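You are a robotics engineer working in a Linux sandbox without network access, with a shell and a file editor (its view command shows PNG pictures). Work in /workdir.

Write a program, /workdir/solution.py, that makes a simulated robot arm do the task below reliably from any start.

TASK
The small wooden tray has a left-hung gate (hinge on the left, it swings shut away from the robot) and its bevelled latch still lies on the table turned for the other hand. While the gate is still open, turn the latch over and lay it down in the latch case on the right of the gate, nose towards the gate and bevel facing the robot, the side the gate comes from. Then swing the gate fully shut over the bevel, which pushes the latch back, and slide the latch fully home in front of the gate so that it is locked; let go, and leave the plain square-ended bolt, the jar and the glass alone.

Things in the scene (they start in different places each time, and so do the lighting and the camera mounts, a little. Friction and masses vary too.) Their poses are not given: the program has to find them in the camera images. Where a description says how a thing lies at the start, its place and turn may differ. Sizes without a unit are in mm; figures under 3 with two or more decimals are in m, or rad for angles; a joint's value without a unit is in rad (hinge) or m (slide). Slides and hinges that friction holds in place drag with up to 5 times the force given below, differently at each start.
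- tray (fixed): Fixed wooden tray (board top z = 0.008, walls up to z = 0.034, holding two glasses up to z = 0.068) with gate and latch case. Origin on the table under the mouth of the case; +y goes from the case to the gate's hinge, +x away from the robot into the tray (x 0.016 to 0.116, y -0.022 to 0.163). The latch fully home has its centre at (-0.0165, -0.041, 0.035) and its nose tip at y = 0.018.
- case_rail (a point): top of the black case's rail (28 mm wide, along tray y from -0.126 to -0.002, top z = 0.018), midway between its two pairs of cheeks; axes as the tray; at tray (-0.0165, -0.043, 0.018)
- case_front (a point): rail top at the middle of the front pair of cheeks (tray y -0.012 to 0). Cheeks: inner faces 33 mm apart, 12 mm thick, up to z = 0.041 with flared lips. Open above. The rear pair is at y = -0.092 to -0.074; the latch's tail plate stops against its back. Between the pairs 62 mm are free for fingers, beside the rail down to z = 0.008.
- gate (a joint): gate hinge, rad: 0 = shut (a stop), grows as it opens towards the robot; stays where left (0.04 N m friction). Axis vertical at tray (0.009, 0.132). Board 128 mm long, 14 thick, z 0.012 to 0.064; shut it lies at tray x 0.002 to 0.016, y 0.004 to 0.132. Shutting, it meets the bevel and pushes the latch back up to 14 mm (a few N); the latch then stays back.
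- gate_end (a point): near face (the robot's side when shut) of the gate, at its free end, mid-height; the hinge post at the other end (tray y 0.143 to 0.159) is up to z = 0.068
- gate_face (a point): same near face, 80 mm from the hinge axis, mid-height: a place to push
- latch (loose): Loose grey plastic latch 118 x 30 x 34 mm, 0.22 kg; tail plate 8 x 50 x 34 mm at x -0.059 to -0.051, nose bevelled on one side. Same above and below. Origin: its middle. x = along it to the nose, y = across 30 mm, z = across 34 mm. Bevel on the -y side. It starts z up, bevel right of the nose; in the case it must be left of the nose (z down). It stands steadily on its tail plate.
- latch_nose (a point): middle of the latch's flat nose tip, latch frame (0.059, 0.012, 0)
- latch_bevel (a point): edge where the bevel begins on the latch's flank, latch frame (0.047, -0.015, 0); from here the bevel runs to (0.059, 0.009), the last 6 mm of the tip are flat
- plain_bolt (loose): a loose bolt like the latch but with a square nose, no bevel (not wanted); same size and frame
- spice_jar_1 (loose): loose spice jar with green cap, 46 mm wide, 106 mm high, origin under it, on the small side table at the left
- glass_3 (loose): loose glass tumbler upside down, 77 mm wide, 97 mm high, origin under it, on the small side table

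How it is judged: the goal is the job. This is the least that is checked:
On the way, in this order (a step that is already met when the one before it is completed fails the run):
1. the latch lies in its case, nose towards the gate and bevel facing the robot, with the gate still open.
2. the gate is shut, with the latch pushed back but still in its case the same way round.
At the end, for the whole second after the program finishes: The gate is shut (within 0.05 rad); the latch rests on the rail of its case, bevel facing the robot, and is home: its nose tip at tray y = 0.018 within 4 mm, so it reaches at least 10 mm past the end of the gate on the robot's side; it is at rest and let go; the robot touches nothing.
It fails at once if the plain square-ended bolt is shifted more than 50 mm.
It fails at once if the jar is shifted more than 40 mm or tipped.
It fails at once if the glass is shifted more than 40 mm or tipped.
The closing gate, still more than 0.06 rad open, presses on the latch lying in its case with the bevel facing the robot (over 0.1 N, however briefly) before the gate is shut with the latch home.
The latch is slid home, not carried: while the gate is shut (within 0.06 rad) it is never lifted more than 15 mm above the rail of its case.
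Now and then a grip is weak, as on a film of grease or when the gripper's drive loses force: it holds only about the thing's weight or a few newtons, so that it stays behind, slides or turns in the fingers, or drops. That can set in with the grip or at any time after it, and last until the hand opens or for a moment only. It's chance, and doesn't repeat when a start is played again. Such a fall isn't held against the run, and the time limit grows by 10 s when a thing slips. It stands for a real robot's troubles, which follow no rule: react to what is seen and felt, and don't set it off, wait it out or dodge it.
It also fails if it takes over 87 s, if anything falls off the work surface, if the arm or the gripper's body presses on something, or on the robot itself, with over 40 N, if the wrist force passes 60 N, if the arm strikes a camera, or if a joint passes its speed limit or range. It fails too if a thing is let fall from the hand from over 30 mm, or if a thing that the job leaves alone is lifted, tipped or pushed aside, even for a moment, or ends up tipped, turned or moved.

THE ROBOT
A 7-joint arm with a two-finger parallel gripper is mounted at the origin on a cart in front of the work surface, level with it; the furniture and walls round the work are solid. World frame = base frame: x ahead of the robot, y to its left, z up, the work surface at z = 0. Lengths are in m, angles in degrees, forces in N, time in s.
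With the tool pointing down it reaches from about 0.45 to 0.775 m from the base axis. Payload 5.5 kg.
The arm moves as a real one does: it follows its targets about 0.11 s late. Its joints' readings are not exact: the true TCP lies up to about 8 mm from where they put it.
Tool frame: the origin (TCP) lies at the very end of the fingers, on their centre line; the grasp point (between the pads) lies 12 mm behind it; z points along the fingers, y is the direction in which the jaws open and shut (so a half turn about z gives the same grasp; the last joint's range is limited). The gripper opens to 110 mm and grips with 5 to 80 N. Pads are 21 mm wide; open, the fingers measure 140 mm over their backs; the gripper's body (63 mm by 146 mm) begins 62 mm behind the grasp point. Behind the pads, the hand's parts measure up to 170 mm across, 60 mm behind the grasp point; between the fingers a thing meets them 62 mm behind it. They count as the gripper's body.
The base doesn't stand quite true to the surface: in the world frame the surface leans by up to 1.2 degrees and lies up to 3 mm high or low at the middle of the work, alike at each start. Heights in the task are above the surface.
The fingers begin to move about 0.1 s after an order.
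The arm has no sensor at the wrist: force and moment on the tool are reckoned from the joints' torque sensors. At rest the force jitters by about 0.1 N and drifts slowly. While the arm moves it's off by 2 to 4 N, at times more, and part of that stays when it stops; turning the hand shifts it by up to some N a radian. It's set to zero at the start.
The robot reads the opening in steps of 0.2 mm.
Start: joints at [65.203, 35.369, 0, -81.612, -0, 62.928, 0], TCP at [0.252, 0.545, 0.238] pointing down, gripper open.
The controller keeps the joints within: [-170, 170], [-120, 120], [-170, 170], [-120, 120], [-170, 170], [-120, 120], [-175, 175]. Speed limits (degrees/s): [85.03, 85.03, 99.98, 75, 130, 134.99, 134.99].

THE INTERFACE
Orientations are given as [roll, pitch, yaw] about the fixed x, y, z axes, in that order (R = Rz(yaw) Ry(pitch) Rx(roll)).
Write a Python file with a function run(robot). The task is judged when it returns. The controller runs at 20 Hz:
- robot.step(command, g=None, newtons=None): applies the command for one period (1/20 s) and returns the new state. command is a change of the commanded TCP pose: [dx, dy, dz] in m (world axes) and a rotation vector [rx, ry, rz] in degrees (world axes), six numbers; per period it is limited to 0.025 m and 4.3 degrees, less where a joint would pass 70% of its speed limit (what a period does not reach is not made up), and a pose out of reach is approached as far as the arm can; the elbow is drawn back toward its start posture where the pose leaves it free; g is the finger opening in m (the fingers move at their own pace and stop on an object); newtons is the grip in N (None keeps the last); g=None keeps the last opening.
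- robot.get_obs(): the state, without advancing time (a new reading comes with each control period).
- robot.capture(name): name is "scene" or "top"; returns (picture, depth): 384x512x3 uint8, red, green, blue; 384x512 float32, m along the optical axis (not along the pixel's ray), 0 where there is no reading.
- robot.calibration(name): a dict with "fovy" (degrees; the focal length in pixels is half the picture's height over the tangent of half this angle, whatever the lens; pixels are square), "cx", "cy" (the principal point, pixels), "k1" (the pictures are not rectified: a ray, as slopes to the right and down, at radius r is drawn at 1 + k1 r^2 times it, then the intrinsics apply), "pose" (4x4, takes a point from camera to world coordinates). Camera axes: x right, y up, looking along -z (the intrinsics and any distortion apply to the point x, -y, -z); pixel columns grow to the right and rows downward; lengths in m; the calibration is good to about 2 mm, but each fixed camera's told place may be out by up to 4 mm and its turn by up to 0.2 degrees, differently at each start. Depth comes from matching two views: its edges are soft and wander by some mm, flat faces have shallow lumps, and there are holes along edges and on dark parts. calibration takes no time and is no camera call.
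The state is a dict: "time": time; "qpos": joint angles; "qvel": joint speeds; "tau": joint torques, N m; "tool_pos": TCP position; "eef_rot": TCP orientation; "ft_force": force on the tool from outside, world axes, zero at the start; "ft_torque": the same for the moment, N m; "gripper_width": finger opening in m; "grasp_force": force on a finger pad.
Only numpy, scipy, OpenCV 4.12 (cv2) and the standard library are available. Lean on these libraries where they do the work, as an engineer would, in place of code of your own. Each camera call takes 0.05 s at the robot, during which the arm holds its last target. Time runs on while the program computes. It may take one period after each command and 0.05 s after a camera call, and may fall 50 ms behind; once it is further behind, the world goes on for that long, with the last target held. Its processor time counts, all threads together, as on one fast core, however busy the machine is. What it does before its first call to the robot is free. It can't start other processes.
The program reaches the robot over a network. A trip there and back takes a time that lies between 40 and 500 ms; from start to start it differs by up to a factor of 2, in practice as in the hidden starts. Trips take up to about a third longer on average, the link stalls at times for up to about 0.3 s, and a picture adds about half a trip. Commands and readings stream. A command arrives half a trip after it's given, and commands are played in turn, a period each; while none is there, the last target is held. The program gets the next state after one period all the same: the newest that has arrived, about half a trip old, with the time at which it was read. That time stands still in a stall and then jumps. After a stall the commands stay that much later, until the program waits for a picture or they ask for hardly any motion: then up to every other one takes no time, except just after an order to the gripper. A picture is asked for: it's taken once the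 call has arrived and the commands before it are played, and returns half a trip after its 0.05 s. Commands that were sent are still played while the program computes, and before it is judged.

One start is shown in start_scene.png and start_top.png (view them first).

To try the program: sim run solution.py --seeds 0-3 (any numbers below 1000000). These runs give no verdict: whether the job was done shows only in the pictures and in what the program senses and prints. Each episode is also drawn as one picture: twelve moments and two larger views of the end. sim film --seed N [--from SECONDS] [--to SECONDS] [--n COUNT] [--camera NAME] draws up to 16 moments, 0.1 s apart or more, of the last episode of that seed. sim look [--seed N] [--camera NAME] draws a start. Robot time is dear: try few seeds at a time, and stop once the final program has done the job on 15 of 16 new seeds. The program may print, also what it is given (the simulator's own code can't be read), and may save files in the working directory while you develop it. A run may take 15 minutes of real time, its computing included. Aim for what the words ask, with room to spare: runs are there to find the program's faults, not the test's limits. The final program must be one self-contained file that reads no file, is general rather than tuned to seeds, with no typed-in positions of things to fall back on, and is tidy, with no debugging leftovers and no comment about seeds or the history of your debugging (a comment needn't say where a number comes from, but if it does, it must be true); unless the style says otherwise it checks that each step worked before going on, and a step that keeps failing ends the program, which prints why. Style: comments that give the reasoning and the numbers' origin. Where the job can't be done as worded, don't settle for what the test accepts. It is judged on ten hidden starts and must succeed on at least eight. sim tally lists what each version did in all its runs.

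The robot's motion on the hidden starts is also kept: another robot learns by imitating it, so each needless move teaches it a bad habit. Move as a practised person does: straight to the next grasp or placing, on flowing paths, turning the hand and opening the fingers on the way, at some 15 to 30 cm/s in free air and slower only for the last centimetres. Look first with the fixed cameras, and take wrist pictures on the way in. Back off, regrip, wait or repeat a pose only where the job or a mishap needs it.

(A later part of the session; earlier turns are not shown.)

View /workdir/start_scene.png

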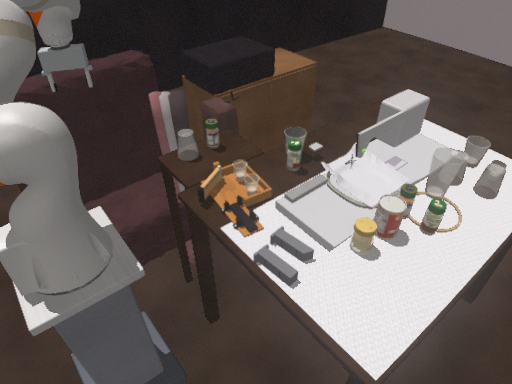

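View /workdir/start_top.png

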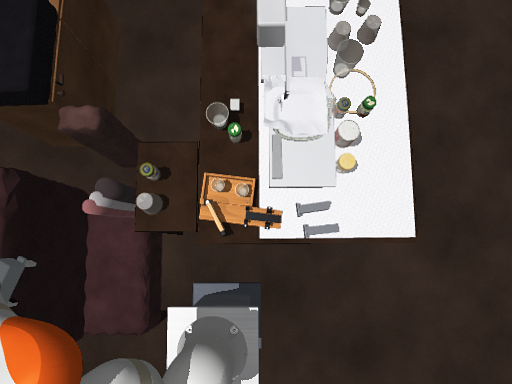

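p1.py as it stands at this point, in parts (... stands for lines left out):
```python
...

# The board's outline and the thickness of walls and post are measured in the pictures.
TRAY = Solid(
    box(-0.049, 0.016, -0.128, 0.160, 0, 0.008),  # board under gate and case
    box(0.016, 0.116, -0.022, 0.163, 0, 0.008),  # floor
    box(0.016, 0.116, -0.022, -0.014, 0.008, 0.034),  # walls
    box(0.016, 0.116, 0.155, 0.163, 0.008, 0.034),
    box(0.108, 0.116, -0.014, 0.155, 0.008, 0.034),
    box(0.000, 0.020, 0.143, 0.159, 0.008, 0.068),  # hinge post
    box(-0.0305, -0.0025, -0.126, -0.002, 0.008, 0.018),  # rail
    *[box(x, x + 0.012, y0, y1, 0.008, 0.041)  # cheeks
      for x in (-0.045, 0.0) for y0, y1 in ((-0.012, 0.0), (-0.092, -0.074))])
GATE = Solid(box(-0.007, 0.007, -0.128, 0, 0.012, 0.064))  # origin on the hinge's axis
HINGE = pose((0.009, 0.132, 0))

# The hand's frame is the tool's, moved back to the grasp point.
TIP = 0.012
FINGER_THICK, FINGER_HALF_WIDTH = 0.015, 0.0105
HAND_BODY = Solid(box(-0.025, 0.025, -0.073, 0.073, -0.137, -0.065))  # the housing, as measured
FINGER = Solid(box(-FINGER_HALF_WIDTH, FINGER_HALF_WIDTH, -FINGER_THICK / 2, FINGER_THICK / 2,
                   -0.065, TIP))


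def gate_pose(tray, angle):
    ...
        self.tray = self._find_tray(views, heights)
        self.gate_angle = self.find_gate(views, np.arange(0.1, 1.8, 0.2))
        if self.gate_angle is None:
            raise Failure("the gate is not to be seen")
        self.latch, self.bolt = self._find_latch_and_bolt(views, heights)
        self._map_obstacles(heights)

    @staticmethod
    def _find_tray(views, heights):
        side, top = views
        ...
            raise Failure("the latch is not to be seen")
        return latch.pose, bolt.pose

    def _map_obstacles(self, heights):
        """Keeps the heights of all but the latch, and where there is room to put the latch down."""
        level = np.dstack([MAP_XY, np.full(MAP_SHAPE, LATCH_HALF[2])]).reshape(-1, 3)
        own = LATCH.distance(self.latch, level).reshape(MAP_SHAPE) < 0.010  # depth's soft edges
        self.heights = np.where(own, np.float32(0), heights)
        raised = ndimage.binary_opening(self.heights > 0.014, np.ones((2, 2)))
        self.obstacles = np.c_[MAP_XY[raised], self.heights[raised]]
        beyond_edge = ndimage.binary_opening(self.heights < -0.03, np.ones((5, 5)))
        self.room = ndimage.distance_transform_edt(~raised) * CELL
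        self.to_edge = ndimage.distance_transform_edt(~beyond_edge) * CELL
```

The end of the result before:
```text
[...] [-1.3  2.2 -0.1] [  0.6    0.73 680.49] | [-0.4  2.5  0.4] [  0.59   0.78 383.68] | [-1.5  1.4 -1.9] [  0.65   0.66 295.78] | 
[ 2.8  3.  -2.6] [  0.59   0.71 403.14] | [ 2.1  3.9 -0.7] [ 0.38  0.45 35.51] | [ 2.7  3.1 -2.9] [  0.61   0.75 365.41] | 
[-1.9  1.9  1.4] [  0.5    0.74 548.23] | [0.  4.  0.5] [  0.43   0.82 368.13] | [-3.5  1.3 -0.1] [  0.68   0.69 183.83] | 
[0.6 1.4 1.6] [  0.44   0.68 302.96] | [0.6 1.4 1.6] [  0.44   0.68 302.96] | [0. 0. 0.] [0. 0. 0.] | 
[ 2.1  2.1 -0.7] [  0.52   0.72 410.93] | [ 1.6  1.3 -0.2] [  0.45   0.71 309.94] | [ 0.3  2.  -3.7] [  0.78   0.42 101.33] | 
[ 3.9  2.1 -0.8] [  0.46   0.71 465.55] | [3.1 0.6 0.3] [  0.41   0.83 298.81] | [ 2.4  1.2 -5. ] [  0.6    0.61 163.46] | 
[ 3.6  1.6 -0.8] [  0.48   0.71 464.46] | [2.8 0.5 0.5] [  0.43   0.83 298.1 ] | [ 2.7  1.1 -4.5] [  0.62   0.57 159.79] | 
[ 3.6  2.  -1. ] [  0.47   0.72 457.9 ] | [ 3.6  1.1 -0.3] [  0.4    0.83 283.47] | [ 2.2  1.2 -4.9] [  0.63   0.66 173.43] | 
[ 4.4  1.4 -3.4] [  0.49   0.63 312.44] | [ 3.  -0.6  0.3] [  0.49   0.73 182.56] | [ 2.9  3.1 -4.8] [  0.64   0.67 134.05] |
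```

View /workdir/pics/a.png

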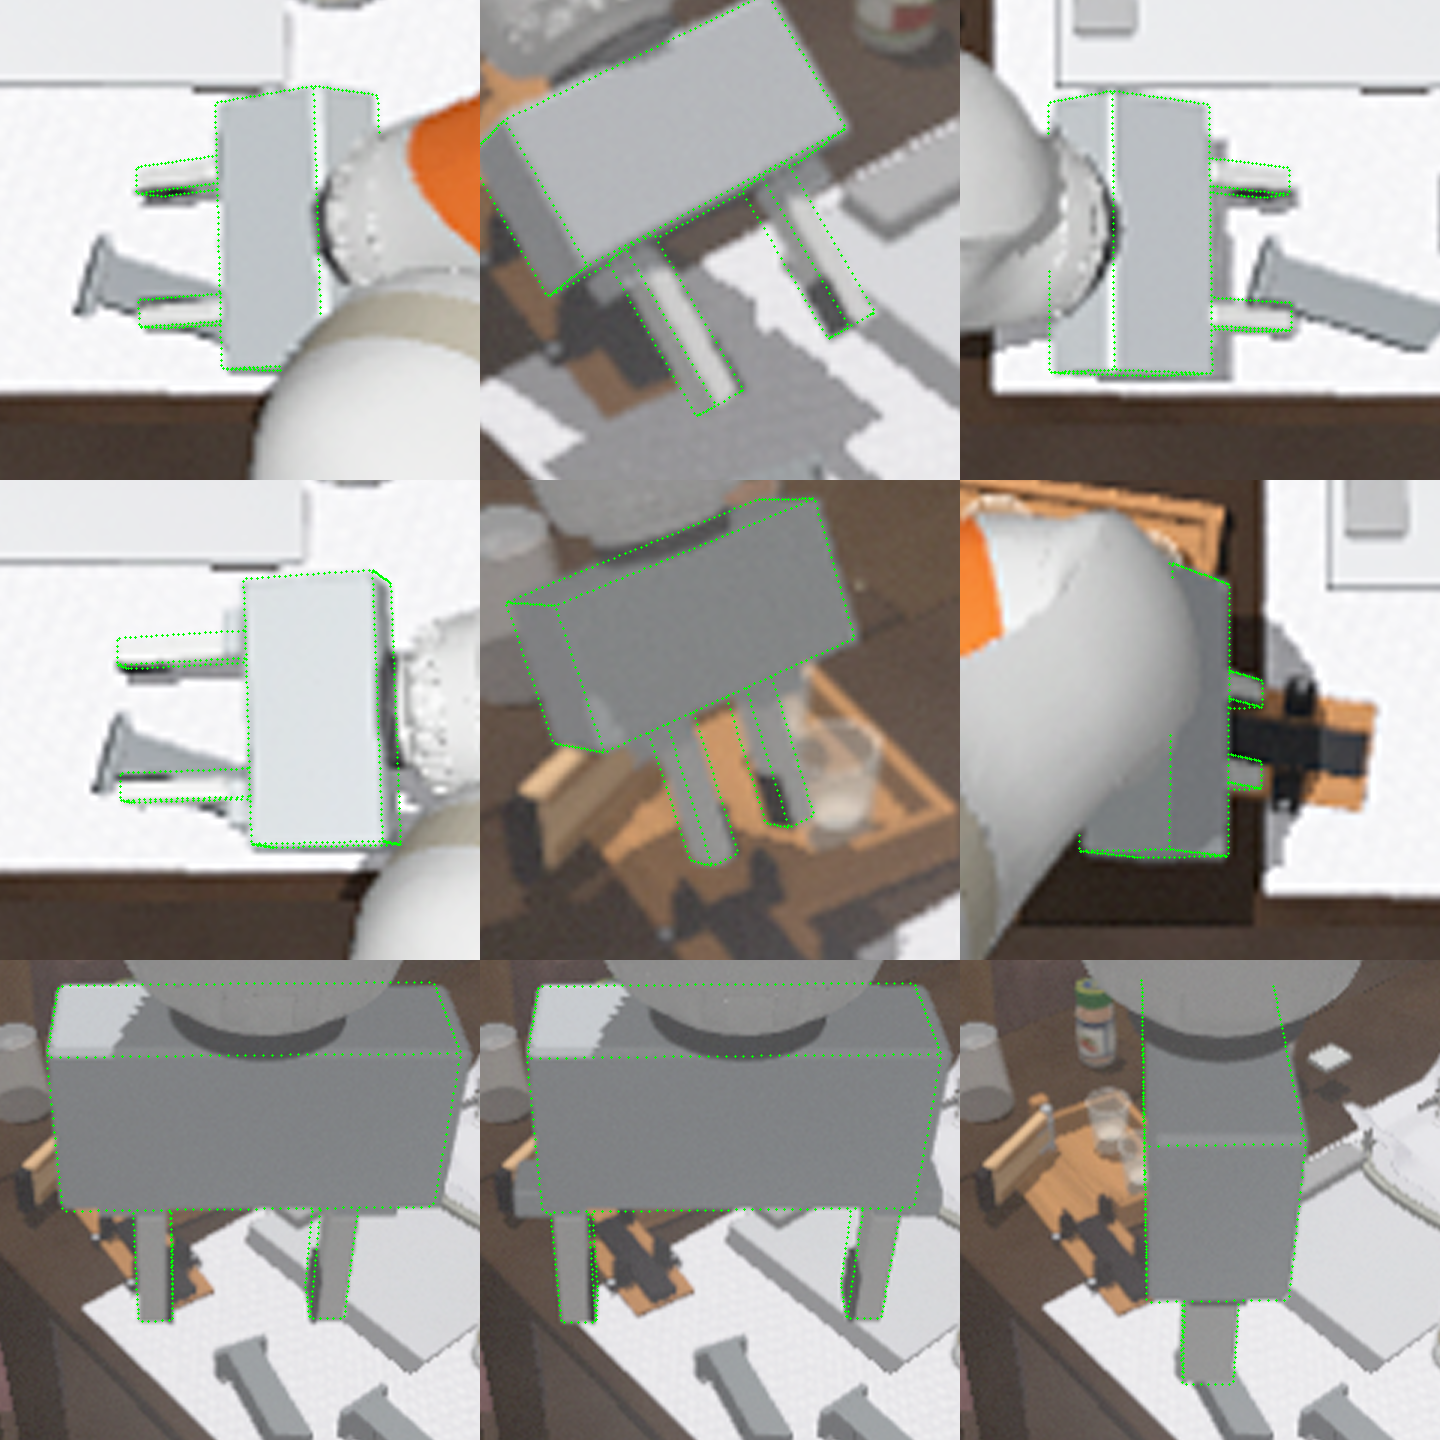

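```bash
cd /workdir; python3 - <<'E'
s=open('p1.py').read()
def rep(a,b):
    global s
    assert a in s,a
    s=s.replace(a,b)
rep("box(-0.049, 0.016, -0.128, 0.160, 0, 0.008)","box(-0.0475, 0.017, -0.128, 0.162, 0, 0.008)")
rep("box(0.000, 0.020, 0.143","box(0.002, 0.020, 0.143")
rep("box(-0.025, 0.025, -0.073, 0.073, -0.137, -0.065)","box(-0.025, 0.025, -0.072, 0.072, -0.133, -0.064)")
rep("""                   -0.065, TIP))
""","""                   -0.064, TIP))
# Points on what must keep off everything: the gripper's body and, as balls, the arm's flange and
# wrist (distance behind the grasp point and radius, judged from the pictures).
_ball = np.array([p for p in product(np.linspace(-1, 1, 9), repeat=3) if np.abs(p).max() == 1])
BULK = np.vstack([
    np.array(list(product(np.linspace(-0.0315, 0.0315, 5), np.linspace(-0.073, 0.073, 11),
                          np.linspace(-0.135, -0.062, 5)))),
    *[_ball / np.linalg.norm(_ball, axis=1)[:, None] * radius - behind * Z
      for behind, radius in ((0.185, 0.055), (0.27, 0.085))]])
""")
rep("HINGE = pose((0.009, 0.132, 0))\n","HINGE = pose((0.009, 0.132, 0))\nLIP_HEIGHT = 0.006  # allowed for the flared lips on top of the cheeks\n")
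rep("""        self._map_obstacles(heights)
""","""        self._map_obstacles(heights)
        self.first_views = views
""")
s=s[:s.index("    def _map_obstacles")]
s+='''    def _map_obstacles(self, heights):
        """Maps all but the latch, and the room that there is to put the latch down."""
        level = np.dstack([MAP_XY, np.full(MAP_SHAPE, LATCH_HALF[2])]).reshape(-1, 3)
        own = LATCH.distance(self.latch, level).reshape(MAP_SHAPE) < 0.012  # depth's soft edges
        raised = ndimage.binary_opening((heights > 0.015) & ~own, np.ones((2, 2)))
        # Depth flattens thin things, so those of known shape are drawn in.
        self.heights = stamped(np.where(raised, heights, np.float32(0)), [
            (TRAY, self.tray @ pose(LIP_HEIGHT * Z)), *self.fixtures()[1:]])
        beyond_edge = ndimage.binary_opening(heights < -0.03, np.ones((7, 7)))
        self.room = ndimage.distance_transform_edt(self.heights == 0) * CELL
        self.to_edge = ndimage.distance_transform_edt(~beyond_edge) * CELL

    def fixtures(self):
        return [(TRAY, self.tray), (GATE, gate_pose(self.tray, self.gate_angle)), (BOLT, self.bolt)]

    def _rough_latch(self, views, plausible):
        """Middle and long axis of the largest thing that wasn't there at first, or None."""
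        found = []
        for view, first in zip(views, self.first_views):
            points = view.cloud()
            nearer = (first.depth - view.depth > 0.015)[view.depth > 0]
            keep = (points[:, 2] > 0.012) & (points[:, 2] < 0.2) & on_map(points)
            points, nearer = points[keep], nearer[keep]
            points = points[nearer | (LATCH.distance(self.latch, points) < 0.006)]
            points = points[plausible(points)]
            ray = points - view.camera.eye  # a face lies some 12 mm in front of the latch's axis
            found.append(points + 0.012 * ray / np.linalg.norm(ray, axis=1)[:, None])
        points = np.vstack(found)
        counts = np.zeros(MAP_SHAPE, np.float32)
        np.add.at(counts, cells(points), 1)
        labels = ndimage.label(cv2.blur(counts, (3, 3)) > 0.5)[0][cells(points)]
        sizes = np.bincount(labels, minlength=2)[1:]
        if sizes.max() < 60:  # the whole latch covers several hundred pixels
            return None
        # A finger may cut the latch in two, so nearby pieces count too.
        seed = points[labels == sizes.argmax() + 1].mean(0)
        points = points[(np.r_[0, sizes][labels] >= 30) & (np.linalg.norm(points - seed, axis=1) < 0.1)]
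        mean = points.mean(0)
        axis = np.linalg.svd(points - mean, full_matrices=False)[2][0]
        return mean + axis * np.percentile((points - mean) @ axis, [2, 98]).mean(), axis

    def find_fallen_latch(self, views):
        """The latch's pose, however it lies. The hand must be well above the standing latch."""
        rough = self._rough_latch(views, lambda points: points[:, 2] < 0.13)
        if rough is None:
            raise Failure("the latch is lost from sight")
        middle, axis = rough
        across = np.cross(Z, axis) / np.linalg.norm(np.cross(Z, axis))
        start = pose(middle, np.c_[axis, across, np.cross(axis, across)])

        def refined(T, scale):
            turns = T[:3, :3].T * np.array([[25], [10], [10]]) * DEG * scale
            return fit(views, [(LATCH, T)], 0.011 * scale * np.eye(3), turns, self.fixtures())

        # First the bar as such, then which end is the nose and which side the bevel.
        for rolls, ends, scale in ((4, 1, 1.0), (4, 2, 0.4)):
            step = np.pi / 4 if ends == 1 else np.pi / 2
            fits = [refined(refined(start @ turn(Z, np.pi * end) @ turn(X, step * roll), scale).pose, 0.25)
                    for roll in range(rolls) for end in range(ends)]
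            found = max(fits, key=merit)
            start = found.pose
        if not is_latch(found):
            raise Failure("can't make out how the latch lies")
        return found.pose

    def find_held_latch(self, views, parts, expected):
        """The pose of the latch between the fingers, where it may have slid or turned, or None."""
        hand = parts[0][1]
        across, jaws, along = hand[:3, :3].T

        def between_fingers(points):
            local = apply(inverse(hand), points)
            near = (np.abs(local[:, 1]) < 0.028) & (np.linalg.norm(local, axis=1) < 0.125)
            for solid, T in parts:
                near[near] = solid.distance(T, points[near]) > 0.008
            return near

        def refined(T):
            for scale in (1, 0.3):
                found = fit(views, [(LATCH, T)], [0.011 * scale * across, 0.011 * scale * along],
                            [12 * DEG * scale * jaws], parts)
                T = found.pose
            return found

        found = refined(expected)
        rough = self._rough_latch(views, between_fingers)
        if rough is not None:
            middle, axis = rough
            middle = middle - jaws * ((middle - expected[:3, 3]) @ jaws)
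            angle = np.arctan2(np.cross(expected[:3, 0], axis) @ jaws, expected[:3, 0] @ axis)
            for end in (0, np.pi):
                other = refined(pose(middle, (turn(jaws, angle + end) @ expected)[:3, :3]))
                if merit(other) > merit(found) + 0.02:  # a slip has to be clearly the better match
                    found = other
        return found.pose if is_latch(found) else None


def is_latch(found):
    return found.seen > 40 and found.edges > 0.3 and found.depth > 0.35


def stamped(heights, parts):
    """The height map with the parts drawn in."""
    heights = heights.copy()
    for solid, T in parts:
        points = apply(T, np.vstack([solid.edge_points, solid.face_points]))
        np.maximum.at(heights, cells(points), points[:, 2].astype(np.float32))
    return heights
'''
open('p1.py','w').write(s)
E
cat > p2.py <<'E'


# ----------------------------------------------------------------------------------------- the arm

PERIOD = 0.05
JOINT_RANGE = np.array([170, 120, 170, 120, 170, 120, 175]) * DEG
JOINT_SPEED = np.array([85, 85, 100, 75, 130, 135, 135]) * DEG
# Per joint: its sense and the length of the link after it, up to the grasp point. Odd joints turn
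# about z, even ones about y. This chain reproduces the poses that the robot reports.
CHAIN = ((1, 0.36), (1, 0), (1, 0.42), (-1, 0), (1, 0.40), (1, 0), (1, 0.2835 - TIP))
# The controller's pull towards its start posture, per second and joint, as fitted to its motion.
POSTURE = np.array([65.203, 35.369, 0, -81.612, 0, 62.928, 0]) * DEG
POSTURE_PULL = 0.5 * np.array([0, 1, 1, 1, 1, 1, 0])

FAST, NEAR, CREEP = 0.28, 0.10, 0.012  # m/s: in free air, near things, into a stop
TURN_SPEED = 60 * DEG
BLEND = np.hanning(10)[1:-1] / np.hanning(10).sum()  # rounds a path's starts and corners over 0.4 s


class Mishap(Exception):
    """The latch isn't where it should be, and has to be looked for."""


def kinematics(q):
    """The hand's pose in the world, and its Jacobian."""
    R, p, axes, origins = np.eye(3), np.zeros(3), [], []
    for i, (sense, length) in enumerate(CHAIN):
        c, s = np.cos(q[i]), sense * np.sin(q[i])
        axes.append(sense * R[:, 2 - i % 2])
        origins.append(p)
        R = R @ ([[c, 0, s], [0, 1, 0], [-s, 0, c]] if i % 2 else [[c, -s, 0], [s, c, 0], [0, 0, 1]])
        p = p + length * R[:, 2]
    return pose(p, R), np.c_[np.cross(axes, p - origins), axes].T


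def twist_between(A, B):
    return np.r_[B[:3, 3] - A[:3, 3], cv2.Rodrigues(B[:3, :3] @ A[:3, :3].T)[0].ravel()]


def steps_between(A, B, length, angle):
    """Poses from A (left out) to B, at most this length and angle apart."""
    distance, swing = difference(A, B)
    count = int(max(distance / length, swing / angle)) + 1
    return interpolate([0, 1], [A, B], np.arange(1, count + 1) / count)


class Arm:
    def __init__(self, robot, table):
        self.robot, self.table = robot, table
        self.state = robot.get_obs()
        self.error = np.zeros(3)  # where the hand was last seen, less where the joints put it
        self.target = self.hand
        self.opening, self.grip = self.width, None

    @property
    def hand(self):
        rotation = Rotation.from_euler("xyz", self.state["eef_rot"], degrees=True).as_matrix()
        tool = pose(self.state["tool_pos"], rotation)
        return pose(self.error) @ inverse(self.table) @ tool @ pose(-TIP * Z)

    @property
    def joints(self):
        return np.asarray(self.state["qpos"]) * DEG

    @property
    def width(self):
        return self.state["gripper_width"]

    @property
    def force(self):
        return np.asarray(self.state["ft_force"]) @ self.table[:3, :3]

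    def seen_at(self, hand):
        """Takes over the pose in which the cameras see the resting hand."""
        self.error = self.error + hand[:3, 3] - self.hand[:3, 3]
        self.target = hand

    def _track(self, q, hand, seconds):
        """The joints with which the controller will reach a nearby pose in that time."""
        pull = POSTURE_PULL * (POSTURE - q) * seconds
        for _ in range(2):
            now, J = kinematics(q)
            wanted = twist_between(now, self.table @ hand) - J @ pull
            q = q + pull + J.T @ np.linalg.solve(J @ J.T + 1e-5 * np.eye(6), wanted)
            pull = np.zeros(7)
        return q

    def spans(self, hand):
        """Whether the wrist's distance from the shoulder bends the elbow by 27 to 117 degrees."""
        wrist = apply(self.table @ hand, -CHAIN[-1][1] * Z)
        return 0.43 < np.linalg.norm(wrist - CHAIN[0][1] * Z) < 0.797

    def reaches(self, hands):
        """Whether the arm can take these poses in turn with 4 degrees to spare in each joint."""
        q, last = self.joints, self.target
        for hand in hands:
            for between in arc(last, hand, 0.1, 15 * DEG):
                q = self._track(q, between, 0.4)
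            if np.any(np.abs(q) > JOINT_RANGE - 4 * DEG):
                return False
            last = hand
        return True

    def step(self, target=None):
        target = self.target if target is None else target
        change = twist_between(*(self.table @ T @ pose(TIP * Z) for T in (self.target, target)))
        self.state = self.robot.step(np.r_[change[:3], change[3:] / DEG], self.opening, self.grip)
        self.target = target

    def _trajectory(self, legs):
        """One pose a period along the legs, each a (pose, speed) pair."""
        poses, times, q = [self.target], [0.0], self.joints
        for goal, speed in legs:
            for hand in steps_between(poses[-1], goal, 0.03, 6 * DEG):
                distance, angle = difference(poses[-1], hand)
                seconds = max(distance / speed, angle / TURN_SPEED, 1e-4)
                before, q = q, self._track(q, hand, seconds)
                # The controller drops what takes over 70 % of a joint's speed, so stay under that.
                times.append(times[-1] + max(seconds, np.max(np.abs(q - before) / JOINT_SPEED) / 0.6))
                poses.append(hand)
        rest = len(BLEND) - 1
        ticks = np.arange(1 - rest, np.ceil(times[-1] / PERIOD) + rest + 1) * PERIOD
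        path = ndimage.correlate1d(interpolate(times, poses, ticks), BLEND, axis=0,
                                   origin=-(len(BLEND) // 2))[:-rest]
        path[:, :3, :3] = Rotation.from_matrix(path[:, :3, :3]).as_matrix()
        return path

    def move(self, legs, until=None, shut_above=np.inf):
        """Moves along the legs without stopping between them; True if `until()` cut it short.

        The fingers are shut on the way once the hand is higher than `shut_above`.
        """
        forces = [self.force]
        for target in self._trajectory(legs):
            if self.hand[2, 3] > shut_above:
                self.opening = 0.0
            self.step(target)
            if until is not None and until():
                return True
            # Motion alone changes the reading by a few newtons in half a second.
            forces = forces[-10:] + [self.force]
            if np.linalg.norm(forces[-1] - forces[0]) > 22:
                self.step(self.hand)
                raise Mishap("the hand ran into something")
        return False

    def press(self, legs, direction, newtons):
        """Moves until something resists along `direction`, then eases off; False if nothing does."""
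        free = self.force

        def resisted():
            return (free - self.force) @ direction > newtons

        felt = self.move(legs, resisted) or self.wait(resisted, 0.2)
        if felt:
            self.step(self.hand)
        return felt

    def wait(self, until, seconds):
        """Holds still until the condition is met, or for so long on the robot's clock."""
        end = self.state["time"] + seconds
        while self.state["time"] < end:
            self.step()
            if until():
                return True
        return False


def arc(A, B, length, angle):
    """Like steps_between, but bowed outward round the base, near which the arm can't fold."""
    poses = steps_between(A, B, length, angle)
    circle = np.linspace(np.hypot(*A[:2, 3]), np.hypot(*B[:2, 3]), len(poses) + 1)[1:]
    poses[:, :2, 3] *= 0.4 + 0.6 * (circle / np.hypot(*poses[:, :2, 3].T))[:, None]
    return poses


# ---------------------------------------------------------------------------------------- planning

Grasp = namedtuple("Grasp", "hand width lean")  # `hand` is the hand's pose in the latch's frame
Plan = namedtuple("Plan", "grasp opening goal")

# Laid 6 mm short of home, the tail plate clears the rear cheeks and the nose still reaches 8 mm
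# into the gate's way.
SET_BACK = 0.006
STANDING = pose(LATCH_HALF[0] * Z, np.c_[Z, X, Y])  # in the tray's axes: a quarter turn from home


def all_grasps():
    """Grasps from each side of the latch, with the wrist leaning towards the nose by `lean`."""
    for (side, jaws), flip, lean in product(((Z, Y), (-Z, Y), (Y, Z), (-Y, Z)), (1, -1),
                                            (-15, 0, 10, 20, 25, 30, 35, 40, 60, 90)):
        along = -np.cos(lean * DEG) * side - np.sin(lean * DEG) * X
        # At the centre of mass (4.7 mm behind the middle) gravity would not twist the latch; 2 mm
        # behind, the fingers stay well between the case's cheeks. Gripping 6 mm off the axis keeps
        # the tips off the table. Over the nose, the gripper's body leaves less depth.
        point = -0.002 * X + 0.006 * side if lean <= 40 else 0.02 * X
        yield Grasp(pose(point, np.c_[np.cross(flip * jaws, along), flip * jaws, along]),
                    2 * LATCH_HALF @ jaws, lean * DEG)


GRASPS = list(all_grasps())


def widened(heights):
    """Things made 12 mm wider all round: for the depth's soft edges and the hand's error."""
    return cv2.dilate(heights, cv2.getStructuringElement(cv2.MORPH_ELLIPSE, (7, 7)))


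def headroom(points, heights):
    return np.min(points[:, 2] - heights[cells(points)])


class Planner:
    def __init__(self, arm, scene):
        self.arm, self.scene = arm, scene
        self.seat = scene.tray @ LATCH_HOME @ pose(-SET_BACK * X)
        self.keep_out = widened(scene.heights)
        self.obstacles = np.dstack([MAP_XY, scene.heights])[scene.heights > 0]

    def fits(self, hand):
        return self.arm.spans(hand) and headroom(apply(hand, BULK), self.keep_out) > 0.006

    def fits_case(self, held):
        """Whether the latch can be seated when the hand has the pose `held` in its frame."""
        hand = self.seat @ held
        finger = apply(inverse(self.scene.tray) @ hand, FINGER.edge_points)
        low = finger[finger[:, 2] < 0.041 + LIP_HEIGHT]
        # The cheeks end at y = -0.074 and the tray's wall begins at -0.022; the board is 8 mm high.
        between = np.all((low[:, 1] > -0.070) & (low[:, 1] < -0.022) & (low[:, 2] > 0.013))
        return abs(held[1, 1]) > 0.9 and between and self.fits(hand)

    def opening_for(self, hand, width):
        """The opening that shares the room evenly between the latch and its neighbours, or None."""
        near = self.obstacles[np.linalg.norm(self.obstacles[:, :2] - hand[:2, 3], axis=1) < 0.09]
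        near = np.vstack([near * (1, 1, share) for share in (1, 0.7, 0.4)])
        room = min(solid.distance(T, near).min(initial=1) for solid, T in hand_parts(hand, width)[1:])
        return width + min(room, 0.03) if room > 0.006 else None

    def _spots(self, latch):
        """Free places on the table, with a cost in m: near the latch and its case, and roomy."""
        scene, coarse = self.scene, np.s_[::4, ::4]
        xy, room = MAP_XY[coarse], scene.room[coarse]
        away = np.linalg.norm(xy - latch[:2, 3], axis=2)
        cost = away + 0.5 * np.linalg.norm(xy - self.seat[:2, 3], axis=2) - 1.5 * room.clip(0, 0.07)
        free = (room > 0.042) & (scene.to_edge[coarse] > 0.055) & (away < 0.35)
        return xy[free], cost[free]

    def _resting_poses(self, latch, postures, penalties):
        """The postures (poses at the origin) at each spot, those that take least motion first."""
        spots, costs = self._spots(latch)
        # Turning by a radian takes about as long as moving 0.25 m.
        costs = costs[:, None] + [0.25 * (difference(latch, T)[1] + penalty)
                                  for T, penalty in zip(postures, penalties)]
        for i, k in zip(*np.unravel_index(np.argsort(costs, axis=None)[:4000], costs.shape)):
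            yield pose((*spots[i], 0)) @ postures[k]

    def next_move(self, latch):
        """Straight into the case if a grasp allows that; else onto its tail plate so that one will."""
        options = []
        for grasp in GRASPS:
            hand = latch @ grasp.hand
            if self.fits(hand) and FINGER.lowest(hand) > 0.003:
                opening = self.opening_for(hand, grasp.width)
                if opening is not None:
                    options.append((grasp, opening, hand))
        # Leaning as little as possible, here and in the case, keeps the gripper's body high.
        options.sort(key=lambda o: max(np.arccos(-o[2][2, 2]), abs(o[0].lean) + 35 * DEG)
                     + 0.1 * difference(self.arm.target, o[2])[1])
        for grasp, opening, hand in options:
            if self.fits_case(grasp.hand) and self.arm.reaches([hand, self.seat @ grasp.hand]):
                return Plan(grasp, opening, self.seat)

        options.sort(key=lambda o: abs(o[0].lean - 40 * DEG) + 0.1 * difference(self.arm.target, o[2])[1])
        seconds = [g for g in GRASPS if g.lean >= 20 * DEG and self.fits_case(g.hand)]
        postures = [turn(Z, heading(self.scene.tray) + angle * DEG) @ STANDING
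                    for angle in range(-70, 71, 10)]
        for stand in self._resting_poses(latch, postures, [difference(T, self.seat)[1] for T in postures]):
            for grasp, opening, hand in options:
                release = stand @ grasp.hand
                if grasp.lean < 20 * DEG or not self.fits(release):
                    continue
                # Tried 8 mm further out as well, since the latch won't stand just where planned.
                regrasps = [stand @ g.hand for g in seconds]
                if any(self.fits(T) and self.fits(T @ pose(-0.008 * Z))
                       and self.arm.reaches([hand, release, T]) for T in regrasps):
                    return Plan(grasp, opening, stand)
        raise Failure("there is no way to grasp the latch and turn it where it lies")

    def put_down(self, latch, held):
        """The nearest pose in which a latch that has slipped in the fingers can be let go."""
        jaws = held[:3, 1]
        face = np.cross(X, jaws)
        postures, penalties = [], []
        # On its tail plate or either free side; failing that, on one end with the other just above.
        for down, slant in [(-X, 0), *product((face, -face), (0, -10, 10, -20, 20))]:
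            down = apply(turn(jaws, slant * DEG), down)
            upright = Rotation.align_vectors(-Z, latch[:3, :3] @ down)[0].as_matrix() @ latch[:3, :3]
            posture = pose(-LATCH.lowest(pose(rotation=upright)) * Z, upright)
            for angle in (0, -25, 25):
                postures.append(turn(Z, angle * DEG) @ posture)
                penalties.append(abs(slant) / 5)
        for rest in self._resting_poses(latch, postures, penalties):
            hand = rest @ held
            if (self.fits(hand) and FINGER.lowest(hand) > 0.002
                    and headroom(apply(rest, LATCH.edge_points), self.keep_out) > -0.001
                    and self.opening_for(hand, self.arm.width) and self.arm.reaches([hand])):
                return rest
        raise Failure("there is nowhere to put down the latch as it sits in the fingers")

    def route(self, start, end, carried=None, avoid=()):
        """Legs from the hand's pose `start` to one above `end`, in a low arch over what's between.

        `carried` is the latch's pose in the hand; `avoid` are parts that the map doesn't show.
        """
        keep_out = widened(stamped(self.scene.heights, avoid))
        points = [BULK] + [apply(T, solid.edge_points)
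                           for solid, T in hand_parts(pose(), max(self.arm.opening, 0.03))[1:]]
        if carried is not None:
            points.append(apply(carried, LATCH.edge_points))
        points = np.vstack(points)
        poses = np.array([start, *arc(start, end, 0.015, 6 * DEG)])
        # The faster the hand goes, away from both ends, the more room it is given.
        from_ends = np.min([np.linalg.norm(poses[:, :2, 3] - T[:2, 3], axis=1) for T in (start, end)], 0)
        margins = np.minimum(0.014 + 0.12 * from_ends, 0.04)
        z = poses[:, 2, 3] + [max(0, margin - headroom(apply(T, points), keep_out))
                              for T, margin in zip(poses, margins)]
        # An arch has no dips: each slope is the steepest needed from there on.
        for i in range(1, len(z)):
            z[i] = z[i - 1] + np.max((z[i:] - z[i - 1]) / np.arange(1, len(z) - i + 1))
        poses[:, 2, 3] = z
        return [(poses[0], NEAR)] + [(T, FAST) for T in poses[1:]]


# ----------------------------------------------------------------------------------------- the job

GRIP = 25  # N: ten times the latch's weight, yet it slides before the wrist's limit is reached
TOUCH = 7  # N: clear of the 2 to 4 N by which motion alone puts the force out
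TRIES = 3


class Job:
    def __init__(self, robot):
        self.robot = robot
        self.cameras = {name: Camera(robot.calibration(name)) for name in ("scene", "top")}
        self.scene = Scene(self.pictures())
        self.arm = Arm(robot, self.scene.table)
        self.planner = Planner(self.arm, self.scene)
        self.latch = self.scene.latch  # its pose as last known

    def pictures(self):
        return [View(camera, *self.robot.capture(name)) for name, camera in self.cameras.items()]

    def look(self):
        """Takes pictures and corrects the hand's position by them. Returns them and its parts."""
        arm = self.arm
        arm.step()
        views = self.pictures()
        arm.state = self.robot.get_obs()
        hand = arm.hand
        for reach in (0.011, 0.003):
            found = fit(views, hand_parts(hand, arm.width), reach * np.eye(3),
                        others=[(LATCH, self.latch)])
            hand = found.pose
        if found.seen > 100 and found.edges > 0.3:
            arm.seen_at(hand)
        return views, hand_parts(arm.hand, arm.width)

    def upright(self, point, lean=0.0):
        """The hand at a point of the tray, jaws along its x, the wrist leaning away from the robot."""
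        hands = [self.scene.tray @ pose(point) @ turn(Y, lean) @ pose(rotation=np.c_[s * Y, s * X, -Z])
                 for s in (1, -1)]
        return min(hands, key=lambda hand: difference(hand, self.arm.target)[1])

    # ---- turning the latch over and seating it

    def pick(self, plan):
        arm, grasp = self.arm, plan.grasp
        hand = self.latch @ grasp.hand
        arm.opening = plan.opening
        astride = difference(arm.target, hand)[0] < 0.04
        if astride and arm.target[:3, 1] @ hand[:3, 1] > np.cos(10 * DEG):
            # The open fingers stay beside the standing latch; drawn back by 22 mm, the gripper's
            # body passes 20 mm over its nose.
            swing = steps_between(arm.target, hand, 1, 6 * DEG)
            legs = [(T @ pose(-min(0.022, 0.008 * (i + 1)) * Z), FAST) for i, T in enumerate(swing)]
        else:
            clear = arm.target @ pose(-0.055 * astride * Z)
            ready = hand @ pose(-0.055 * Z)  # the tips are just short of the latch
            legs = [(clear, NEAR), *self.planner.route(clear, ready, avoid=[(LATCH, self.latch)]),
                    (ready, NEAR)]
        arm.move(legs)

        views, parts = self.look()
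        found = fit_flat(views, LATCH, self.latch, 0.006, 4 * DEG, parts)
        if is_latch(found):
            self.latch = found.pose
        elif found.seen > 40:  # if the arm hides it, the fingers' opening will tell
            raise Mishap("the latch isn't where it was")
        hand = self.latch @ grasp.hand
        if arm.press([(hand @ pose(-0.008 * Z), NEAR), (hand, NEAR / 2)], -Z, 1.5 * TOUCH):
            raise Mishap("the fingers met something on their way round the latch")

        arm.opening, arm.grip = 0.0, GRIP
        if not arm.wait(lambda: arm.state["grasp_force"] > 0.6 * GRIP
                        and abs(arm.width - grasp.width) < 0.003, 1.2):
            raise Mishap("the fingers got no firm grip")

    def carry(self, goal):
        """Brings the latch above the goal and sees how it sits; returns the hand's pose in its frame."""
        arm, width = self.arm, self.arm.width

        def dropped():
            return arm.width < width - 0.006

        carried = inverse(arm.target) @ self.latch
        arm.move(self.planner.route(arm.target, goal @ inverse(carried), carried), dropped)
        self.latch = arm.target @ carried
        if not dropped():
            views, parts = self.look()
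            seen = self.scene.find_held_latch(views, parts, arm.target @ carried)
            if not dropped():
                self.latch = arm.target @ carried if seen is None else seen
                return inverse(self.latch) @ arm.target
        raise Mishap("the latch slipped out of the fingers")

    def place(self, goal):
        """Puts the latch at the goal or, if it has slipped too far for that, down on the table."""
        planner = self.planner
        held = inverse(self.latch) @ self.arm.target
        for attempt in range(TRIES):
            before, held = held, self.carry(goal)
            slid, turned = difference(before, held)
            if slid < 0.008 and turned < 5 * DEG:
                break
            print(f"The latch slid {slid * 1000:.0f} mm and turned {turned / DEG:.0f} degrees in the fingers.")
            if attempt < TRIES - 1 and not (goal is planner.seat and attempt == 0 and planner.fits_case(held)):
                goal = planner.put_down(self.latch, held)
        self.lower(goal, held)
        return goal is planner.seat

    def lower(self, goal, held):
        """Lowers the latch until it is felt to rest, and lets go."""
        arm, hand = self.arm, goal @ held
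        if goal is self.planner.seat:
            # Square above the lips (29 mm over the rail), gently between them, slowly onto the rail.
            stages = ((0.036, NEAR), (0.020, 0.03), (0.005, 0.05), (-0.006, CREEP))
            opening = arm.width + 0.012
        else:
            stages = ((0.005, NEAR / 2), (-0.008, CREEP))
            opening = self.planner.opening_for(hand, arm.width) or arm.width + 0.006
        arm.press([(pose(height * Z) @ hand, speed) for height, speed in stages], -Z, TOUCH)
        self.latch = goal
        arm.opening, width = opening, arm.width
        if not arm.wait(lambda: arm.width > width + 0.004, 2):
            raise Failure("the fingers don't open")

    def search(self):
        """After a mishap: lets go, lifts the hand out of the cameras' way and finds the latch."""
        arm = self.arm
        if arm.opening == 0 and arm.width > 0.02:
            # Still in the fingers, if weakly: it is set down, not dropped.
            drop = max(LATCH.lowest(self.latch), 0) + 0.002
            arm.press([(pose(-drop * Z) @ arm.target, 2 * CREEP)], -Z, TOUCH)
            arm.opening, width = arm.width + 0.012, arm.width
            arm.wait(lambda: arm.width > width + 0.004, 2)
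        # Both cameras see past an arm that is 0.25 m to the left of the latch.
        x, y, _ = apply(inverse(self.scene.tray), self.latch[:3, 3])
        aside = self.upright((max(x, 0), y + 0.25, 0.2))
        clear = arm.target @ pose(-0.06 * Z)
        if not arm.spans(clear):
            clear = pose(0.08 * Z) @ arm.target
        arm.move([(clear, NEAR), (pose((*clear[:2, 3], max(clear[2, 3], 0.15)), clear[:3, :3]), FAST),
                  (aside, FAST)])
        self.latch = self.scene.find_fallen_latch(self.look()[0])

    def short_of_home(self):
        """How far back from home the latch lies in its case; None if it doesn't lie in it."""
        local = inverse(self.scene.tray @ LATCH_HOME) @ self.latch
        ahead, aside, below = local[:3, 3]
        inside = -0.03 < ahead < 0.004 and abs(aside) < 0.005 and abs(below) < 0.005
        return -ahead if inside and difference(local, pose())[1] < 8 * DEG else None

    def inspect_case(self):
        """Updates the latch's pose and the gate's angle from new pictures."""
        views, parts = self.look()
        scene = self.scene
        for scale in (1, 0.3):
            axes = self.latch[:3, :3].T * scale
            found = fit(views, [(LATCH, self.latch)], axes * [[0.011], [0.002], [0.008]],
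                        [8 * DEG * axes[1]], parts + scene.fixtures())
            self.latch = found.pose
        if not is_latch(found) or self.short_of_home() is None:
            raise Mishap("the latch doesn't lie in its case")
        angle = scene.find_gate(views, scene.gate_angle + np.array([-0.15, 0, 0.15]),
                                parts + [(LATCH, self.latch)])
        if angle is None:
            raise Failure("the gate is not to be seen")
        scene.gate_angle = angle

    def seat_latch(self):
        """Ends with the latch seen in its case and the shut fingers behind the open gate."""
        lost = False
        for _ in range(2 + 2 * TRIES):  # two moves when all goes well
            try:
                if lost:
                    self.search()
                # More than 11 mm back, the gate would barely meet the bevel.
                seated = lost and (self.short_of_home() or 1) < 0.011
                lost = False
                if not seated:
                    plan = self.planner.next_move(self.latch)
                    self.pick(plan)
                    seated = self.place(plan.goal)
                if seated:
                    self.get_behind_gate()
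                    self.inspect_case()
                    if self.short_of_home() > 0.011:
                        self.push_latch()
                        self.get_behind_gate()
                    return
            except Mishap as mishap:
                print(f"Looking for the latch again: {mishap}.")
                lost = True
        raise Failure("the latch could not be laid in its case")

    # ---- shutting and locking the gate

    def pushing_gate(self, angles):
        """The hand's poses in which the shut fingers' corner touches the gate at these angles."""
        # 90 mm from the hinge the fingers stay 24 mm from the latch's nose. They overlap the gate's
        # top by 18 mm, which keeps the gripper's body above the glasses and the jar.
        points = [apply(gate_pose(pose(), angle), np.array([-0.007, -0.09, 0.046 + TIP]))
                  - (FINGER_THICK, -FINGER_HALF_WIDTH, 0) for angle in angles]
        for lean in np.arange(0, 25, 4) * DEG:  # the open gate is too near the base for an upright hand
            hands = [self.upright(point, lean) for point in points]
            if all(map(self.arm.spans, hands)):
                return hands
        raise Failure("the gate is out of reach")

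    def get_behind_gate(self):
        ready, = self.pushing_gate([self.scene.gate_angle + 0.17])  # 15 mm from it
        legs = self.planner.route(self.arm.target, ready, avoid=[(LATCH, self.latch)])
        self.arm.move(legs + [(ready, NEAR)], shut_above=self.latch[2, 3] + LATCH_HALF[2] + TIP + 0.008)

    def shut_gate(self):
        arm, scene = self.arm, self.scene
        forward = scene.tray[:3, 0]
        for attempt in range(TRIES):
            # The gate meets the bevel below 0.38 rad; the path ends 6 mm past the stop.
            angles = [*np.arange(scene.gate_angle + 0.05, 0.08, -0.06), 0.04, -0.07]
            speeds = [CREEP if angle < 0 else 0.05 if angle < 0.35 else 0.15 for angle in angles]
            speeds[:2] = np.minimum(speeds[:2], 0.06)  # no slap at the first touch
            # Hinge and bevel take some newtons themselves; should they stall it, push harder.
            arm.press(list(zip(self.pushing_gate(angles), speeds)), forward, 12 + 4 * attempt)
            arm.move([(pose(-0.006 * forward) @ arm.target, NEAR)])
            gap = -0.013 - 0.006 - apply(inverse(scene.tray), arm.target[:3, 3])[0]
            scene.gate_angle = max(gap, 0) / 0.09
            self.latch = scene.tray @ LATCH_HOME @ pose(-0.013 * X)
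            self.inspect_case()
            if scene.gate_angle < 0.025:  # any more and its end stands in the latch's way
                return
        raise Failure("the gate won't shut")

    def push_latch(self):
        """Pushes the tail plate until it stops against the rear cheeks."""
        arm, tray = self.arm, self.scene.tray

        def behind(back):
            # The tips pass 10 mm above the rail.
            x, y, _ = LATCH_HOME[:3, 3]
            return self.upright((x, y - LATCH_HALF[0] - FINGER_HALF_WIDTH - back, 0.028 + TIP))

        back = self.short_of_home()
        ready = behind(back + 0.015)
        avoid = [(LATCH, self.latch), *self.scene.fixtures()]
        arm.move(self.planner.route(arm.target, ready, avoid=avoid) + [(ready, NEAR)])
        arm.press([(behind(0.005), 0.05), (behind(-0.007), CREEP)], tray[:3, 1], TOUCH)
        self.latch = tray @ LATCH_HOME

    def lock(self):
        arm, tray = self.arm, self.scene.tray
        for _ in range(TRIES):
            self.push_latch()
            away = pose(-0.012 * tray[:3, 1] + 0.005 * Z) @ arm.target
            arm.move([(away, NEAR), (pose(0.11 * Z) @ away, FAST)])
            self.inspect_case()
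            if self.short_of_home() < 0.003 and self.scene.gate_angle < 0.04:
                return
        raise Failure("the latch won't slide home")


def run(robot):
    try:
        job = Job(robot)
        job.seat_latch()
        job.shut_gate()
        job.lock()
        print("The gate is shut and the latch is home.")
    except (Failure, Mishap) as reason:
        print(f"Giving up: {reason}.")
E
cat > hook.py <<'E'

# ---- development logging
import pickle as _pk, time as _tm
np.set_printoptions(suppress=True,linewidth=200,precision=1)
_L={'log':[],'shots':[],'ev':[]};_J={}
class _R:
    def __init__(s,r): s.r=r;s.t=0;s.hook=None
    def step(s,c,g=None,n=None):
        if s.hook: g,n=s.hook(g,n)
        o=s.r.step(c,g,n);s.t=o['time'];_L['log'].append((o,np.array(c),g));return o
    def get_obs(s): return s.r.get_obs()
    def capture(s,n): return s.r.capture(n)
    def calibration(s,n): return s.r.calibration(n)
def _say(*a): print('%.1f'%_J['r'].t,*a);_L['ev'].append((_J['r'].t,a[0]))
def _rel(A,B):
    D=inverse(A)@B;return D[:3,3]*1e3,Rotation.from_matrix(D[:3,:3]).as_rotvec(degrees=True)
def _wrap(cls,name,after):
    f=getattr(cls,name)
    def g(s,*a,**k):
        if cls is Job:_J['j']=s
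        _J['n']=len(_L['log']);t=_tm.process_time();r=f(s,*a,**k);_J['dt']=round(_tm.process_time()-t,2);after(s,r,*a,**k);return r
    setattr(cls,name,g)
def _shot(views,parts): _L['shots'].append((_J['r'].t,[(v.camera.pose,np.rint(v.colour**2/255).astype('u1'),v.depth.astype('f4')) for v in views],parts[0][1],_J['j'].arm.width,[_J['j'].latch]))
_il=is_latch
def is_latch(f):
    _J['q']='q=%.2f/%.2f/%d'%f[1:]
    if _L['shots']:_L['shots'][-1][4].append(f.pose)
    if not _il(f):_say('NOT LATCH',_J['q'])
    return _il(f)
_wrap(Job,'look',lambda s,r:_shot(*r))
_wrap(Job,'pick',lambda s,r,p:_say('picked err',s.arm.error*1e3,_J['q'],'w',round(s.arm.width,4)))
_wrap(Scene,'find_held_latch',lambda s,r,v,p,e:_say('held err',_J['j'].arm.error*1e3,*(_rel(e,r) if r is not None else [None]),_J['q'],_J['dt']))
_wrap(Scene,'find_fallen_latch',lambda s,r,v:_say('fallen',r[:3,3]*1e3,'up',r[2,:3].round(2).tolist(),'nose',r[:3,0],_J['q'],_J['dt']))
_wrap(Planner,'next_move',lambda s,r,l:_say('plan',l[:3,3]*1e3,'lean',round(r.grasp.lean/DEG),'open',round(r.opening,3),'goal',r.goal[:3,3]*1e3,_J['dt']))
_wrap(Planner,'put_down',lambda s,r,l,h:_say('putdown',r[:3,3]*1e3,'up',r[2,:3],_J['dt']))
def _pr(s,r,legs,d,n):
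    F=np.array([o['ft_force'] for o,_,_ in _L['log'][_J['n']:]]);_say('press',r,'short of end',round((legs[-1][0]-s.hand)[:3,3]@d*1e3,1),'dF',F[-1]-F[0])
_wrap(Arm,'press',_pr)
_wrap(Job,'inspect_case',lambda s,r:_say('case err',s.arm.error*1e3,*_rel(s.scene.tray@LATCH_HOME,s.latch),'gate %.3f'%s.scene.gate_angle,_J['q']))
_run=run
def run(robot):
    _J['r']=r=_R(robot);key=robot.calibration('top')['pose'][0][3]
    if '_inject' in globals(): r.hook=_inject(r,key)
    try:_run(r)
    finally:
        _L['cal']={n:robot.calibration(n) for n in('scene','top')}
        if 'j' in _J:
            sc=_J['j'].scene;_L['first']=[(np.rint(v.colour**2/255).astype('u1'),v.depth) for v in sc.first_views]
        print('log %.6f'%key);_pk.dump(_L,open('/workdir/data/r_%.6f.pkl'%key,'wb'))
E
cat > mk.sh <<'E'
cat p1.py p2.py > solution.py; cat solution.py hook.py > dev.py
E
sh mk.sh; cat > t3.py <<'E'
import solution as S,pickle,glob,time,numpy as np
np.set_printoptions(suppress=True,linewidth=200,precision=3)
class R:
    def __init__(s,d):s.d=d
    def calibration(s,n):return s.d[n+'_cal']
    def capture(s,n):return s.d[n][0]
    def get_obs(s):return dict(s.d['obs'])
for f in sorted(glob.glob('data/g*')):
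    j=S.Job(R(pickle.load(open(f,'rb'))));t=time.time();p=j.planner.next_move(j.latch);t=time.time()-t;a=j.arm
    Q=[];Ts=[]
    def go(legs):
        q=a.joints;tr=a._trajectory(legs)
        assert S.difference(tr[-1],legs[-1][0])[0]<1e-6
        for T in tr:q=a._track(q,T,.05);Q.append(q)
        a.state['qpos']=q/S.DEG;a.target=T;Ts.append(len(tr)/20)
    h=j.latch@p.grasp.hand;go(j.planner.route(a.target,h)+[(h,.1)])
    h=p.goal@p.grasp.hand;go(j.planner.route(a.target,h,S.inverse(p.grasp.hand))+[(h,.1)])
    p2=j.planner.next_move(p.goal);go([(p.goal@p2.grasp.hand,.1)]);go([(p2.goal@p2.grasp.hand,.28)])
    h,=j.pushing_gate([j.scene.gate_angle+.17]);go(j.planner.route(a.target,h)+[(h,.1)])
    print(f[7:-4],j.latch[:2,3],round(S.heading(j.latch)/S.DEG),'lean',round(p.grasp.lean/S.DEG),round(p2.grasp.lean/S.DEG),p2.goal is j.planner.seat,'open %.3f %.3f'%(p.opening,p2.opening),p.goal[:2,3],round(np.arctan2(*p.goal[1::-1,1])/S.DEG),'%.2f'%t,np.abs(np.array(Q)/S.DEG).max(0).round(),Ts,'%.3f'%S.headroom(S.apply(h,S.BULK),j.planner.keep_out))
E
OMP_NUM_THREADS=1 python3 t3.py
```

```text
0.325959 [ 0.49  -0.395] -90 lean 40 35 True open 0.060 0.060 [ 0.496 -0.384] -1 0.02 [ 65.  87.  50. 115.  26. 107. 144.] [4.9, 2.5, 2.7, 2.95, 1.55] 0.051
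0.328632 [ 0.454 -0.306] -106 lean 40 30 True open 0.049 0.060 [ 0.448 -0.288] -8 0.02 [ 65.  74.  48. 115.  33.  86. 141.] [4.6, 2.5, 2.6, 2.45, 1.4] 0.056
0.331043 [ 0.52 -0.38] -114 lean 40 30 True open 0.043 0.060 [ 0.496 -0.368] -13 0.02 [ 65.  83.  42. 117.  31.  96. 136.] [5.1, 2.55, 2.4, 2.75, 1.55] 0.051
0.335050 [ 0.437 -0.309] -93 lean 40 30 True open 0.060 0.060 [ 0.432 -0.304] -8 0.02 [ 65.  74.  50. 117.  30.  88. 148.] [4.65, 2.75, 2.65, 2.55, 1.45] 0.054
0.336604 [ 0.494 -0.396] -107 lean 40 30 True open 0.046 0.049 [ 0.496 -0.384] -6 0.03 [ 65.  89.  46. 117.  29. 107. 140.] [5.15, 2.65, 2.65, 3.05, 1.6] 0.035
0.337737 [ 0.502 -0.426] -85 lean 35 35 True open 0.060 0.060 [ 0.496 -0.4  ] -6 0.03 [ 65.  88.  51. 117.  22. 105. 146.] [5.4, 2.8, 2.7, 3.2, 1.5] 0.051
0.341085 [ 0.491 -0.318] -95 lean 40 30 True open 0.060 0.060 [ 0.496 -0.32 ] -7 0.02 [ 65.  80.  46. 117.  29.  94. 142.] [4.8, 2.5, 2.45, 2.6, 1.55] 0.051
0.343176 [ 0.522 -0.392] -107 lean 40 35 True open 0.043 0.056 [ 0.512 -0.4  ] -13 0.02 [ 65.  86.  41. 116.  28.  98. 135.] [5.15, 2.5, 2.35, 2.95, 1.6] 0.051
0.349648 [ 0.437 -0.307] -91 lean 40 25 True open 0.055 0.050 [ 0.448 -0.272] -3 0.02 [ 65.  77.  50. 116.  30.  92. 149.] [4.8, 2.85, 2.75, 2.45, 1.6] 0.035
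0.354465 [ 0.517 -0.349] -91 lean 40 30 True open 0.047 0.055 [ 0.512 -0.352] -3 0.02 [ 65.  89.  47. 114.  26. 106. 142.] [5.05, 2.65, 2.65, 2.85, 1.5] 0.051
0.354696 [ 0.442 -0.376] -92 lean 40 30 True open 0.056 0.060 [ 0.432 -0.368] -7 0.03 [ 65.  80.  51. 116.  29.  98. 148.] [5.05, 2.75, 2.65, 2.75, 1.5] 0.056
0.354699 [ 0.444 -0.375] -107 lean 40 30 True open 0.049 0.060 [ 0.448 -0.368] -8 0.03 [ 65.  81.  49. 114.  31.  98. 141.] [4.8, 2.4, 2.6, 2.65, 1.55] 0.051
0.356642 [ 0.437 -0.338] -86 lean 40 30 True open 0.055 0.060 [ 0.432 -0.336] 1 0.03 [ 65.  79.  54. 117.  28. 100. 151.] [4.9, 2.85, 2.75, 2.7, 1.5] 0.045
0.356780 [ 0.466 -0.306] -98 lean 40 30 True open 0.048 0.060 [ 0.448 -0.288] -4 0.02 [ 65.  74.  50. 117.  32.  89. 144.] [4.9, 2.75, 2.65, 2.45, 1.5] 0.051
0.356996 [ 0.469 -0.282] -95 lean 40 30 True open 0.060 0.060 [ 0.464 -0.272] -2 0.02 [ 65.  75.  49. 116.  31.  89. 144.] [4.5, 2.5, 2.6, 2.55, 1.55] 0.045
0.359355 [ 0.508 -0.401] -114 lean 40 40 True open 0.050 0.060 [ 0.512 -0.4  ] -8 0.03 [ 65.  84.  44. 116.  30.  99. 137.] [5.2, 2.55, 2.35, 3.1, 1.7] 0.035
/workdir/solution.py:834: RuntimeWarning: invalid value encountered in arccos
  options.sort(key=lambda o: max(np.arccos(-o[2][2, 2]), abs(o[0].lean) + 35 * DEG)
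```

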